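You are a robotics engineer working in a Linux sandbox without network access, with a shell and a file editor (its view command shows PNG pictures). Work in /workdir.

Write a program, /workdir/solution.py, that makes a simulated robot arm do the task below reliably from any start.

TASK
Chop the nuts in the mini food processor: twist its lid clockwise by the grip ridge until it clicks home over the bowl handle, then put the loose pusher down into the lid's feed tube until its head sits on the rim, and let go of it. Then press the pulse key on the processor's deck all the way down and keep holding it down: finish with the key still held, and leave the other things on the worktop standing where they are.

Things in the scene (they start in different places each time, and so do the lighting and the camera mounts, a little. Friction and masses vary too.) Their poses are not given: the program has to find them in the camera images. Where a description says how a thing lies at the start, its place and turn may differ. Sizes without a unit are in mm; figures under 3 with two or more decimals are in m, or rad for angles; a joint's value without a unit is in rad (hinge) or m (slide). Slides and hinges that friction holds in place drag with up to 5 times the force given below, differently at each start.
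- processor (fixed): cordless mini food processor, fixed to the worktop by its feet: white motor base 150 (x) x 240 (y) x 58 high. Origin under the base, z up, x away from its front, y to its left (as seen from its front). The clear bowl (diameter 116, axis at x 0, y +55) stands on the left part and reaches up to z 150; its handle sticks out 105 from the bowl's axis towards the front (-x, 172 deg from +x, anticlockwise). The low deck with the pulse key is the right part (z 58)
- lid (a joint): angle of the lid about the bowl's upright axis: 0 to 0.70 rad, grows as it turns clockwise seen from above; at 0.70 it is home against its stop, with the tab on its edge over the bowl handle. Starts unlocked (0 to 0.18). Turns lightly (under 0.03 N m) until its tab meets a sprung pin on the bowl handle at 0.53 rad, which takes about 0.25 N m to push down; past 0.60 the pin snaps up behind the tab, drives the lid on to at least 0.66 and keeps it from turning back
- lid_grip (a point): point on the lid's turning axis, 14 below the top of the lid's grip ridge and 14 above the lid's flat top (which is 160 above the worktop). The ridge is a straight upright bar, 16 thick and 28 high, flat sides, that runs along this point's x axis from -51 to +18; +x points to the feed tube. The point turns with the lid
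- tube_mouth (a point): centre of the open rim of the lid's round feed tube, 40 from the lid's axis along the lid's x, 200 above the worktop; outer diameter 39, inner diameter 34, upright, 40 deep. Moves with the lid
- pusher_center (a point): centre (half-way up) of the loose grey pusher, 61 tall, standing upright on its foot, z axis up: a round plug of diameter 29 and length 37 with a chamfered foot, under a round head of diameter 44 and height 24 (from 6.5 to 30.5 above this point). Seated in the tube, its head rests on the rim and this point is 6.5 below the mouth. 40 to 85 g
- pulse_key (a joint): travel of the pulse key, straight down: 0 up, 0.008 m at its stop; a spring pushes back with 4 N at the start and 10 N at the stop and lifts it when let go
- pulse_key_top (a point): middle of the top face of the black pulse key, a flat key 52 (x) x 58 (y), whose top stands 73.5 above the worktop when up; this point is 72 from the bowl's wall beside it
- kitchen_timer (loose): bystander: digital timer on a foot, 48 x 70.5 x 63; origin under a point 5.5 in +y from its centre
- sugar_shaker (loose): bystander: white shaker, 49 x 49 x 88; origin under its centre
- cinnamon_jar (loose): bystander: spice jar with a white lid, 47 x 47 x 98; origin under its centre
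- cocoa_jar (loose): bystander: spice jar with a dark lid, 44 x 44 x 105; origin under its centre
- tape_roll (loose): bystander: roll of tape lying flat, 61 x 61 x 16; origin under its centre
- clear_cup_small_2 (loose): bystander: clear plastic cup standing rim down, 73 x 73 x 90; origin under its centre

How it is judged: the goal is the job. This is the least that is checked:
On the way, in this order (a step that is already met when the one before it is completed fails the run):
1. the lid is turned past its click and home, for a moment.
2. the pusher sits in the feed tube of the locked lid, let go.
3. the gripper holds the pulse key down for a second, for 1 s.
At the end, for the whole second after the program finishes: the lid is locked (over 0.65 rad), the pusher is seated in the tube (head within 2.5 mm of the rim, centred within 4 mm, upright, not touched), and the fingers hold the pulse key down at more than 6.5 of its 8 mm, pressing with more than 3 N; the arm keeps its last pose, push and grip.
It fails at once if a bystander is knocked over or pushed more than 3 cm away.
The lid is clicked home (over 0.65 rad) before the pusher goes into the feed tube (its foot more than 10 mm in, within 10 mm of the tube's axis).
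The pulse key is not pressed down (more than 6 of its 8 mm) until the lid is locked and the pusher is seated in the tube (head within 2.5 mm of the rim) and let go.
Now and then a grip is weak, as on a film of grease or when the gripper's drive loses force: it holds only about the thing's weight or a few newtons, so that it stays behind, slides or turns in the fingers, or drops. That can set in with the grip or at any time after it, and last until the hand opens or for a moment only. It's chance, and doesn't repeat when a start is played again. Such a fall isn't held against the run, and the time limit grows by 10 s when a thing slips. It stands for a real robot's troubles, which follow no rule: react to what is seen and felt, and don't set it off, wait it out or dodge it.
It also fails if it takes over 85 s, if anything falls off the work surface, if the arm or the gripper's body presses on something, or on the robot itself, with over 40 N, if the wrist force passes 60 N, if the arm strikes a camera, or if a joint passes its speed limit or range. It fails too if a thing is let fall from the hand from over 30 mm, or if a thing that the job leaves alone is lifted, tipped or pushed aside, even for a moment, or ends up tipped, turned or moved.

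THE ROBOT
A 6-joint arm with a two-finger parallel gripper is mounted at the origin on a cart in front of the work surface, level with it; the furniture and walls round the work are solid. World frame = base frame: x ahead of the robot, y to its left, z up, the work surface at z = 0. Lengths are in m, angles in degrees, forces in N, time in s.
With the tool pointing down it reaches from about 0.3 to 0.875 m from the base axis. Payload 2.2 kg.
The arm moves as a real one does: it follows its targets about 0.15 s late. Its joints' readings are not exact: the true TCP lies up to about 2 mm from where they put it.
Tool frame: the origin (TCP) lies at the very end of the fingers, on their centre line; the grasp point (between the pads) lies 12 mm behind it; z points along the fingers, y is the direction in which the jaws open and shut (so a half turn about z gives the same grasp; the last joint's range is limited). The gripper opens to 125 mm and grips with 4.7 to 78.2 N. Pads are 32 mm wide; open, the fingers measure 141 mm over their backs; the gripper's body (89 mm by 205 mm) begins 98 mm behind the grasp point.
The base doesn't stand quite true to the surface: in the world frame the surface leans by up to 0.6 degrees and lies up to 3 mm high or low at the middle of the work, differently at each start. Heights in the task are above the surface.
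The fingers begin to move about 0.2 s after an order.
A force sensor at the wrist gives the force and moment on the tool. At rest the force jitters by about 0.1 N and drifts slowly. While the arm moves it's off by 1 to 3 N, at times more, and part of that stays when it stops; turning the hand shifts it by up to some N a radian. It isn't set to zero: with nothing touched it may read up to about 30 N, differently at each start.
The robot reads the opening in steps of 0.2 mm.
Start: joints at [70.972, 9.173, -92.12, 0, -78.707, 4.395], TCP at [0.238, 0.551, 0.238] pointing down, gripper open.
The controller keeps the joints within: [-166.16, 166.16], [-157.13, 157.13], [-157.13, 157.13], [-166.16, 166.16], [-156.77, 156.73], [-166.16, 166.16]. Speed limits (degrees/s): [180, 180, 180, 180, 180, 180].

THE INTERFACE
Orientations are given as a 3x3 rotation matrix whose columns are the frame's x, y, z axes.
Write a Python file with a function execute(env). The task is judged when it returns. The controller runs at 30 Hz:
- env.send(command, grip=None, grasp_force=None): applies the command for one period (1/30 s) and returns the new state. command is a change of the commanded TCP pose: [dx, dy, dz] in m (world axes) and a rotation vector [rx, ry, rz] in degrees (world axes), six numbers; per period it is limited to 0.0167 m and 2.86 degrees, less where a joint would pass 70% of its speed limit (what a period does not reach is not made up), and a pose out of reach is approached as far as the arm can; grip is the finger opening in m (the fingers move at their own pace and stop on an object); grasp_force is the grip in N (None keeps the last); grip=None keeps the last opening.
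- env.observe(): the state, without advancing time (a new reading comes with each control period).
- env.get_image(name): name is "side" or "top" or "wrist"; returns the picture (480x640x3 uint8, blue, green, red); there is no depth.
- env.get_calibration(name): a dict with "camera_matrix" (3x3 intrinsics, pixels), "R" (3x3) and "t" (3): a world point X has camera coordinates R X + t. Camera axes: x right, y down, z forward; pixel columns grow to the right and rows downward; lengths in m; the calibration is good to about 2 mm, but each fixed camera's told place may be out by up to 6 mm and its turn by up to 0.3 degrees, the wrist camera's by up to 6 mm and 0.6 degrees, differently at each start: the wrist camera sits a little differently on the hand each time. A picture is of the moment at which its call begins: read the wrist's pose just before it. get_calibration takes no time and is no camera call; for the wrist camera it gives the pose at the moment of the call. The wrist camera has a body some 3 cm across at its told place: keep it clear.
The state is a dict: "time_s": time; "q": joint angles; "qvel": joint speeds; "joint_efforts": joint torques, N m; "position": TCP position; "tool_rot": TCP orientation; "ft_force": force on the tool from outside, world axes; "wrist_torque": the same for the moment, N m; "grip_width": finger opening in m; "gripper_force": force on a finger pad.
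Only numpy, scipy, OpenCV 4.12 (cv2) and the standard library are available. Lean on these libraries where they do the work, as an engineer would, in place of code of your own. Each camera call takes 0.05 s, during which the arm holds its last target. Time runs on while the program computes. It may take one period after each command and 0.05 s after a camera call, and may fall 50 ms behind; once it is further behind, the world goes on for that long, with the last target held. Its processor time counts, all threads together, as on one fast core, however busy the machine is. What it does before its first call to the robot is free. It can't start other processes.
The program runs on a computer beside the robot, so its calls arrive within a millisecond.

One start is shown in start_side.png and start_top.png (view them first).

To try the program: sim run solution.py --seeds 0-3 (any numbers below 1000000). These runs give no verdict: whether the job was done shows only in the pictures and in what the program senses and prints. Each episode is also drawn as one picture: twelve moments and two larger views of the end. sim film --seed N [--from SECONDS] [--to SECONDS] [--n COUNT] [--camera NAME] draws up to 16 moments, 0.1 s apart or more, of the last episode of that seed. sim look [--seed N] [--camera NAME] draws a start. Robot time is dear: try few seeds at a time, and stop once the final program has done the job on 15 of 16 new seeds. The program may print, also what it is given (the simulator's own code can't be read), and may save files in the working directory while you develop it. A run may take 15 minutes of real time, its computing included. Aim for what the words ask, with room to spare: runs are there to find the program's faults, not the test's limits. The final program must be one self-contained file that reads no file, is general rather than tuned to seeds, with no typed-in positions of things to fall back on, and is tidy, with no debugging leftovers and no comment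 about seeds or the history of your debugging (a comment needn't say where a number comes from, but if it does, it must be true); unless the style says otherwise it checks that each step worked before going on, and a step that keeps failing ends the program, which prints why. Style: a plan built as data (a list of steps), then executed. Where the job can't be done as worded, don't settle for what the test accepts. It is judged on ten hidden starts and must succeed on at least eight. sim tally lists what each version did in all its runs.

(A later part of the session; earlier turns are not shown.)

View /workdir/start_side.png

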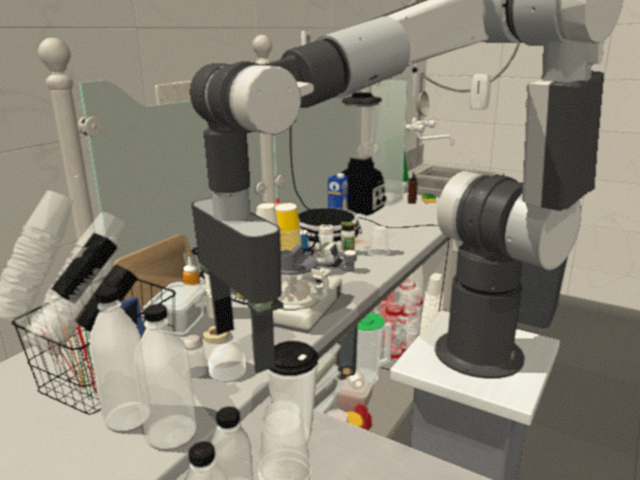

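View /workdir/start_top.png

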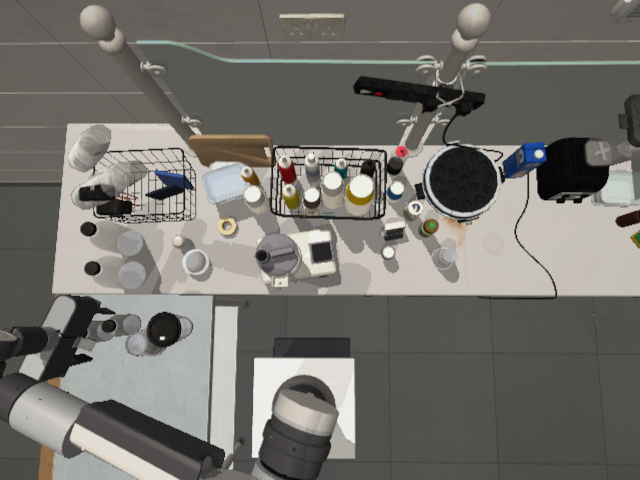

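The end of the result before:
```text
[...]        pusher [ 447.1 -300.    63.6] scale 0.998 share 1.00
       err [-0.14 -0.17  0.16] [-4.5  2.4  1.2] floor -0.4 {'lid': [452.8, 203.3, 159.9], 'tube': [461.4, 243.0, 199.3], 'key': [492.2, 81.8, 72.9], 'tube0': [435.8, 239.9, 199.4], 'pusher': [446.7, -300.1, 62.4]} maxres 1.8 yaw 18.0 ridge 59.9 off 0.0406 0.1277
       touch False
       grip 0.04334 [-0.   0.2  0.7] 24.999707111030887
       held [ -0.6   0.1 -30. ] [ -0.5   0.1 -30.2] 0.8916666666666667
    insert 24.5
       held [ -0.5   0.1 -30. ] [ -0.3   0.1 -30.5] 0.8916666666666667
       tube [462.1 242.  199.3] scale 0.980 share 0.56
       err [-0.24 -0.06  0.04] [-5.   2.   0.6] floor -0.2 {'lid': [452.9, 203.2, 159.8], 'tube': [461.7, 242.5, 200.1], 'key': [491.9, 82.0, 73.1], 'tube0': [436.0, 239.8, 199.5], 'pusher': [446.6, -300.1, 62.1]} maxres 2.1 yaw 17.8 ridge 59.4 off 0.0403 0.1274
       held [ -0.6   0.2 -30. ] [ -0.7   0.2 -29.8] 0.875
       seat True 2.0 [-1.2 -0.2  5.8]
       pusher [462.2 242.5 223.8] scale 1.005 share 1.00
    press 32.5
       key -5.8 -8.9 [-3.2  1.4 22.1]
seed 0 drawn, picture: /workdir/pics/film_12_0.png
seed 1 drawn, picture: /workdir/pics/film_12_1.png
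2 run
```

View /workdir/pics/film_12_1.png

```bash
cd /workdir; cat > show.py <<'E'
import pickle,cv2,numpy as np,sys
log,pics=pickle.load(open(f'd/r_{sys.argv[1]}.pkl','rb'))
im=[]
a=int(sys.argv[2]) if len(sys.argv)>2 else 1
for n,s,c,i in pics[a:a+16]:
    i=i.copy();cv2.putText(i,f"{len(im)+a}: {s['time_s']:.1f}",(10,460),0,1,(0,255,255),2);im.append(cv2.resize(i,(480,360),interpolation=cv2.INTER_AREA))
while len(im)%4: im.append(im[0]*0)
print(len(pics))
cv2.imwrite('d/a.png',np.vstack([np.hstack(im[i:i+4]) for i in range(0,len(im),4)]))
E
python3 show.py 11664
python3 - <<'E'
import pickle,numpy as np
np.set_printoptions(suppress=True,linewidth=200)
log,pics=pickle.load(open('d/r_11664.pkl','rb'))
for c,k,s in log[::2]:
    t=s['time_s']
    if 9.8<t<13.4 or t>37: print(round(t,2),(s['position']*1e3).round(1),round(np.degrees(np.arctan2(s['tool_rot'][1,0],s['tool_rot'][0,0])),1),s['ft_force'].round(1),s['wrist_torque'].round(2),round(s['grip_width']*1e3,1),round(s['gripper_force'],1))
E
```

View /workdir/d/a.png

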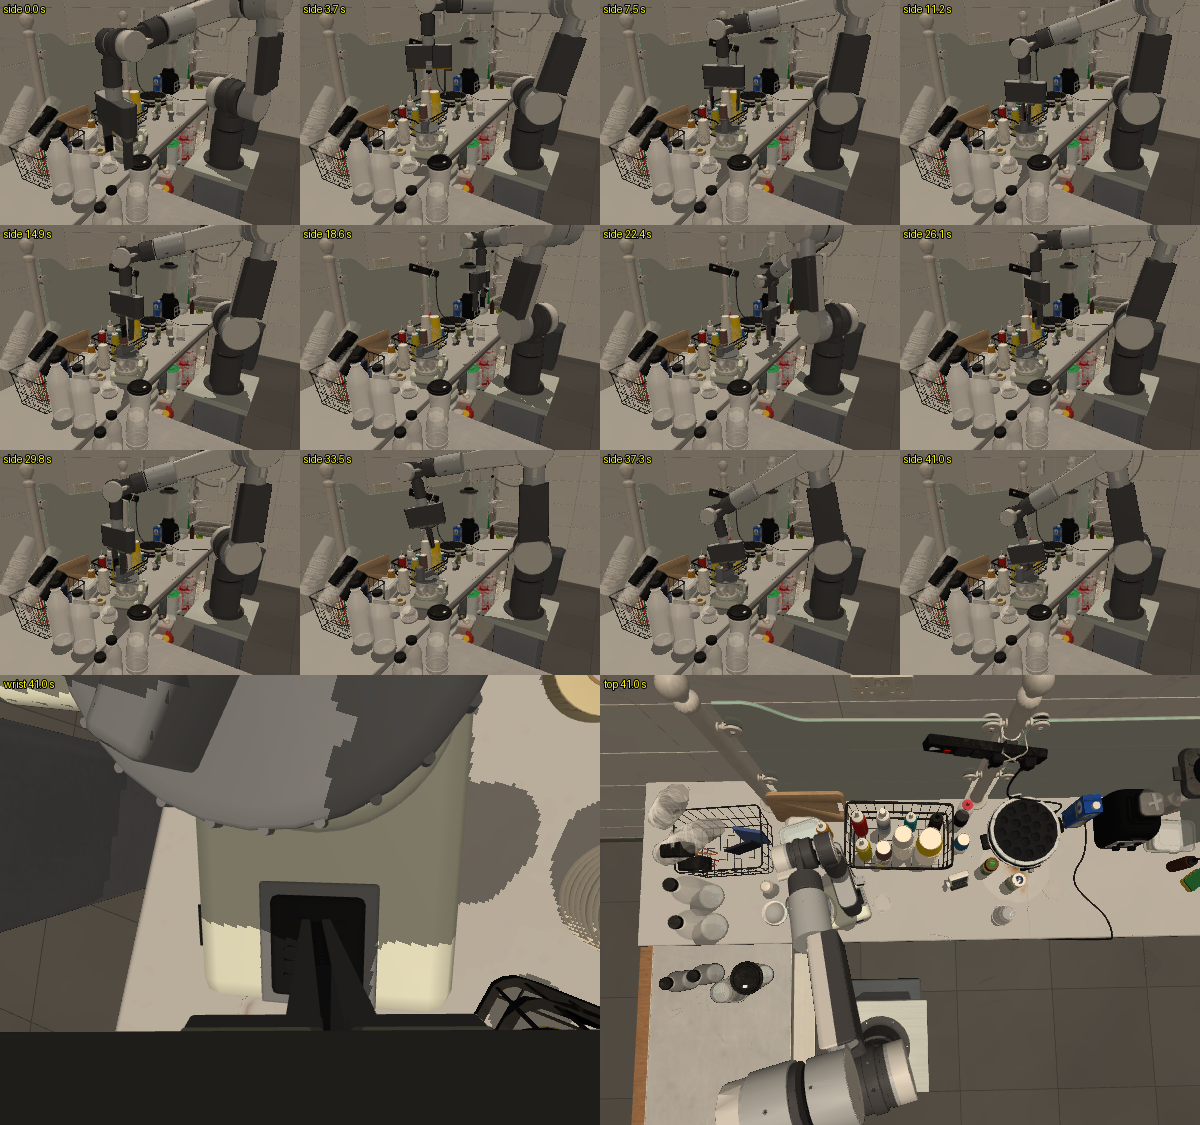

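```text
13
9.82 [457.2 192.2 187. ] 114.8 [ 3.8 -3.8 -2.3] [-0.08 -0.01 -0.03] 44.9 0.0
9.88 [457.2 192.2 183.2] 114.8 [ 3.2 -3.8 -2.9] [-0.1  -0.01 -0.05] 44.9 0.0
9.95 [457.2 192.2 179.3] 114.8 [ 3.  -3.6 -3.4] [-0.09 -0.02 -0.04] 44.9 0.0
10.02 [457.2 192.2 175.3] 114.8 [ 3.3 -3.2 -3.3] [-0.1  -0.02 -0.04] 44.9 0.0
10.08 [457.  192.3 171.5] 114.8 [ 4.1 -3.6 -3.4] [-0.08 -0.03 -0.04] 44.9 0.0
10.15 [456.6 192.  168.7] 114.8 [ 3.1 -3.8 -3.2] [-0.11  0.   -0.04] 44.9 0.0
10.22 [456.6 192.1 167.6] 114.8 [ 3.4 -3.9 -3.3] [-0.1  -0.01 -0.05] 44.9 0.0
10.28 [457.1 192.3 167.6] 114.8 [ 3.6 -3.9 -3. ] [-0.1  -0.02 -0.04] 44.9 0.0
10.35 [457.3 192.4 167.7] 114.8 [ 3.1 -3.7 -2.9] [-0.07 -0.02 -0.04] 44.9 0.0
10.42 [457.3 192.4 167.6] 114.8 [ 3.2 -3.5 -3.2] [-0.1  -0.01 -0.04] 44.9 0.0
10.48 [457.4 192.5 167.7] 114.8 [ 3.3 -3.6 -2.9] [-0.08 -0.03 -0.04] 44.9 0.0
10.55 [457.4 192.5 167.7] 114.8 [ 3.3 -3.7 -3.1] [-0.09 -0.02 -0.04] 44.9 0.0
10.62 [457.3 192.4 167.5] 114.8 [ 3.5 -3.5 -3.1] [-0.1  -0.01 -0.05] 41.8 0.0
10.68 [457.2 192.3 167.4] 114.8 [ 3.1 -3.7 -3.1] [-0.09 -0.01 -0.03] 28.0 0.0
10.75 [458.  192.6 167.5] 114.8 [ 7.4 -2.3 -8.6] [-0.39 -0.25 -0.17] 16.0 15.0
10.82 [458.  192.6 167.4] 114.8 [ 5.1 -3.4 -4.7] [-0.18 -0.39 -0.06] 16.0 15.0
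10.88 [458.  192.6 167.4] 114.8 [ 5.5 -3.2 -3.3] [-0.1  -0.26 -0.05] 16.0 45.0
10.95 [458.  192.6 167.4] 114.7 [ 5.6 -3.  -3.3] [-0.14 -0.28 -0.04] 16.0 45.0
11.02 [457.9 192.5 167.4] 114.0 [ 4.7 -3.6 -2.6] [-0.19 -0.18 -0.05] 16.0 45.0
11.08 [457.6 192.4 167.4] 112.9 [ 3.4 -3.7  0.5] [-0.16 -0.01 -0.03] 16.0 45.0
11.15 [457.4 192.3 167.4] 111.4 [ 3.9 -3.8 -0.2] [-0.16  0.1  -0.03] 16.0 45.0
11.22 [457.1 192.2 167.4] 109.9 [ 3.5 -3.3  0.6] [-0.14  0.13 -0.02] 16.0 45.0
11.28 [456.7 192.1 167.4] 108.3 [ 3.4 -3.3  0.3] [-0.13  0.16 -0.01] 16.0 45.0
11.35 [456.4 192.  167.4] 106.6 [ 3.6 -2.9  0.1] [-0.11  0.19 -0.02] 16.0 45.0
11.42 [456.1 191.9 167.4] 105.0 [ 3.7 -3.8 -0.7] [-0.14  0.15 -0.03] 16.0 45.0
11.48 [455.7 191.8 167.4] 103.3 [ 3.3 -4.1 -0.5] [-0.16  0.15 -0.03] 16.0 45.0
11.55 [455.4 191.7 167.4] 101.6 [ 3.1 -4.7  0.4] [-0.17  0.17 -0.03] 16.0 45.0
11.62 [455.  191.6 167.4] 100.0 [ 2.4 -4.6 -0.5] [-0.19  0.17 -0.03] 16.0 45.0
11.68 [454.7 191.6 167.4] 98.3 [ 2.6 -5.2 -0.7] [-0.19  0.19 -0.04] 16.0 45.0
11.75 [454.4 191.5 167.4] 96.6 [ 3.3 -4.8 -0.3] [-0.18  0.15 -0.04] 16.0 45.0
11.82 [454.  191.5 167.4] 95.0 [ 3.4 -4.3 -0.4] [-0.17  0.13 -0.03] 16.0 45.0
11.88 [453.7 191.5 167.4] 93.3 [ 2.7 -4.3  0. ] [-0.18  0.14 -0.04] 16.0 45.0
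11.95 [453.3 191.4 167.4] 91.7 [ 3.5 -5.1 -0.3] [-0.18  0.12 -0.05] 16.0 45.0
12.02 [453.1 191.4 167.4] 90.5 [ 4.  -5.3 -1. ] [-0.18  0.11 -0.04] 16.0 45.0
12.08 [452.9 191.4 167.4] 89.6 [ 3.9 -4.8 -1.9] [-0.14  0.01 -0.06] 16.0 45.0
12.15 [452.7 191.4 167.4] 88.9 [ 3.9 -4.5 -2.1] [-0.11 -0.08 -0.06] 16.0 45.0
12.22 [452.6 191.4 167.4] 88.3 [ 4.6 -4.4 -2. ] [-0.07 -0.19 -0.06] 16.0 45.0
12.28 [452.5 191.4 167.5] 87.8 [ 4.7 -4.3 -3. ] [-0.02 -0.28 -0.07] 16.0 45.0
12.35 [452.4 191.4 167.5] 87.3 [ 5.7 -4.3 -3.4] [-0.02 -0.39  0.13] 16.0 45.0
12.42 [452.3 191.4 167.5] 86.8 [ 5.7 -4.4 -3.4] [ 0.02 -0.48  0.15] 16.0 45.0
12.48 [452.2 191.5 167.5] 86.2 [ 5.9 -3.9 -4.1] [ 0.02 -0.59  0.09] 16.0 45.0
12.55 [452.  191.5 167.5] 85.6 [ 6.9 -3.8 -4.3] [ 0.03 -0.7   0.06] 16.0 45.0
12.62 [451.9 191.5 167.5] 85.0 [ 7.3 -3.7 -4.9] [ 0.07 -0.79  0.02] 16.0 45.0
12.68 [451.8 191.5 167.5] 84.5 [ 7.  -3.8 -4.9] [ 0.07 -0.81 -0.02] 16.0 45.0
12.75 [451.7 191.5 167.5] 83.9 [ 6.6 -4.2 -4.8] [ 0.06 -0.76 -0.06] 16.0 45.0
12.82 [451.6 191.5 167.5] 83.4 [ 6.9 -3.8 -5. ] [ 0.06 -0.74 -0.08] 16.0 45.0
12.88 [451.4 191.5 167.5] 82.8 [ 6.9 -4.  -4.9] [ 0.06 -0.73 -0.13] 16.0 45.0
12.95 [451.3 191.5 167.5] 82.3 [ 7.  -3.6 -4.8] [ 0.1  -0.78 -0.18] 16.0 45.0
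13.02 [451.2 191.5 167.5] 81.7 [ 6.6 -4.3 -5.2] [ 0.09 -0.77 -0.21] 16.0 45.0
13.08 [451.1 191.6 167.5] 81.2 [ 6.5 -3.5 -5.2] [ 0.08 -0.77 -0.25] 16.0 45.0
13.15 [451.  191.6 167.5] 80.6 [ 6.3 -3.7 -4.8] [ 0.09 -0.75 -0.29] 16.0 45.0
13.22 [450.9 191.6 167.5] 80.1 [ 7.  -4.2 -5.1] [ 0.08 -0.74 -0.32] 16.0 45.0
13.28 [450.8 191.6 167.5] 79.7 [ 6.8 -3.7 -5.6] [ 0.07 -0.87 -0.09] 16.0 45.0
13.35 [450.7 191.6 167.5] 79.2 [ 6.7 -4.1 -5.6] [ 0.07 -0.86 -0.1 ] 16.0 45.0
37.07 [492.3  81.7  75.5] 107.9 [ 3.  -3.8 -0.2] [-0.03 -0.03 -0.07] 0.4 1.8
37.13 [492.3  81.7  75. ] 107.9 [ 2.8 -3.8 -0.1] [-0.02  0.04 -0.08] 0.4 2.0
37.2 [492.3  81.7  74.3] 107.9 [ 3.  -3.7  0.4] [-0.03  0.08 -0.07] 0.4 2.2
37.27 [492.3  81.7  73.7] 107.9 [ 2.4 -3.6  1.2] [-0.04  0.13 -0.08] 0.4 2.5
37.33 [492.3  81.7  73. ] 107.9 [ 2.6 -3.4  1.5] [-0.03  0.17 -0.08] 0.4 2.7
37.4 [492.3  81.7  72.4] 107.9 [ 2.9 -3.2  2.1] [-0.03  0.18 -0.08] 0.4 2.9
37.47 [492.3  81.7  71.9] 107.9 [ 2.6 -3.6  2.5] [-0.03  0.24 -0.1 ] 0.4 3.1
37.53 [492.3  81.7  71.4] 107.9 [ 2.7 -3.6  2.7] [-0.03  0.26 -0.08] 0.4 3.3
37.6 [492.3  81.7  70.9] 107.9 [ 2.7 -3.3  3.2] [-0.02  0.29 -0.08] 0.4 3.5
37.67 [492.3  81.7  70.4] 107.9 [ 2.5 -3.5  3.5] [-0.02  0.34 -0.08] 0.4 3.7
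37.73 [492.3  81.7  69.9] 107.9 [ 2.4 -3.2  3.9] [-0.02  0.37 -0.1 ] 0.4 3.9
37.8 [492.3  81.7  69.4] 107.9 [ 2.3 -3.3  4.5] [-0.03  0.42 -0.1 ] 0.4 4.1
37.87 [492.3  81.7  68.8] 107.9 [ 2.  -3.7  4.6] [-0.02  0.44 -0.1 ] 0.4 4.3
37.93 [492.3  81.7  68.3] 107.9 [ 1.9 -3.4  5.1] [-0.03  0.48 -0.11] 0.4 4.5
38.0 [492.3  81.7  67.8] 107.9 [ 2.  -3.3  5.3] [-0.03  0.53 -0.1 ] 0.4 4.7
38.07 [492.3  81.7  67.5] 107.9 [ 1.3 -3.3  6.7] [-0.07  0.77 -0.11] 0.4 5.1
38.13 [492.3  81.7  67.5] 107.9 [ 1.4 -3.1 10.7] [-0.02  0.96 -0.12] 0.4 7.3
38.2 [492.3  81.7  67.4] 107.9 [ 1.2 -2.8 13.8] [ 0.    1.19 -0.15] 0.4 9.0
38.27 [492.3  81.7  67.4] 107.9 [ 0.4 -2.8 15.9] [-0.02  1.42 -0.16] 0.4 9.9
38.33 [492.3  81.7  67.4] 107.9 [ 0.3 -2.6 17.6] [-0.01  1.54 -0.17] 0.4 10.7
38.4 [492.3  81.7  67.4] 107.9 [ 0.3 -2.8 18. ] [-0.01  1.59 -0.17] 0.4 11.0
38.47 [492.3  81.7  67.4] 107.9 [ 0.1 -2.7 18.1] [-0.03  1.62 -0.18] 0.4 11.0
38.53 [492.3  81.7  67.4] 107.9 [ 0.2 -2.6 18.2] [-0.01  1.62 -0.18] 0.4 11.0
38.6 [492.3  81.7  67.3] 107.9 [ 0.1 -2.6 18.3] [-0.01  1.61 -0.18] 0.4 11.0
38.67 [492.3  81.7  67.4] 107.9 [ 0.2 -2.6 18.1] [-0.02  1.62 -0.17] 0.4 11.0
38.73 [492.3  81.7  67.4] 107.9 [ 0.3 -2.7 18.2] [-0.01  1.62 -0.18] 0.4 11.0
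38.8 [492.3  81.7  67.4] 107.9 [ 0.3 -2.8 18.3] [-0.02  1.63 -0.18] 0.4 11.0
38.87 [492.3  81.7  67.4] 107.9 [ 0.1 -2.6 18. ] [-0.02  1.63 -0.17] 0.4 11.0
38.93 [492.3  81.7  67.4] 107.9 [ 0.2 -2.6 18.4] [-0.02  1.64 -0.19] 0.4 11.0
39.0 [492.3  81.7  67.4] 107.9 [ 0.3 -2.6 18.3] [-0.02  1.62 -0.18] 0.4 11.0
39.07 [492.3  81.7  67.4] 107.9 [ 0.1 -2.8 18.2] [-0.01  1.62 -0.18] 0.4 11.0
39.13 [492.3  81.7  67.4] 107.9 [ 0.1 -2.7 18.1] [-0.02  1.63 -0.17] 0.4 11.0
39.2 [492.3  81.7  67.3] 107.9 [-0.  -2.7 18.2] [-0.01  1.64 -0.17] 0.4 11.0
39.27 [492.3  81.7  67.4] 107.9 [ 0.1 -2.7 18.3] [-0.01  1.63 -0.17] 0.4 11.0
39.33 [492.3  81.7  67.4] 107.9 [ 0.2 -2.6 18.3] [-0.01  1.63 -0.17] 0.4 11.0
39.4 [492.3  81.7  67.3] 107.9 [ 0.2 -2.6 18.3] [-0.03  1.63 -0.17] 0.4 11.0
39.47 [492.3  81.7  67.4] 107.9 [ 0.  -2.8 18.3] [-0.02  1.63 -0.18] 0.4 11.0
39.53 [492.3  81.7  67.3] 107.9 [ 0.2 -2.7 18.2] [-0.02  1.63 -0.18] 0.4 11.0
39.6 [492.3  81.7  67.4] 107.9 [ 0.1 -2.9 18.3] [-0.02  1.61 -0.17] 0.4 11.0
39.67 [492.3  81.7  67.4] 107.9 [ 0.1 -2.5 18.3] [-0.02  1.63 -0.17] 0.4 11.0
```

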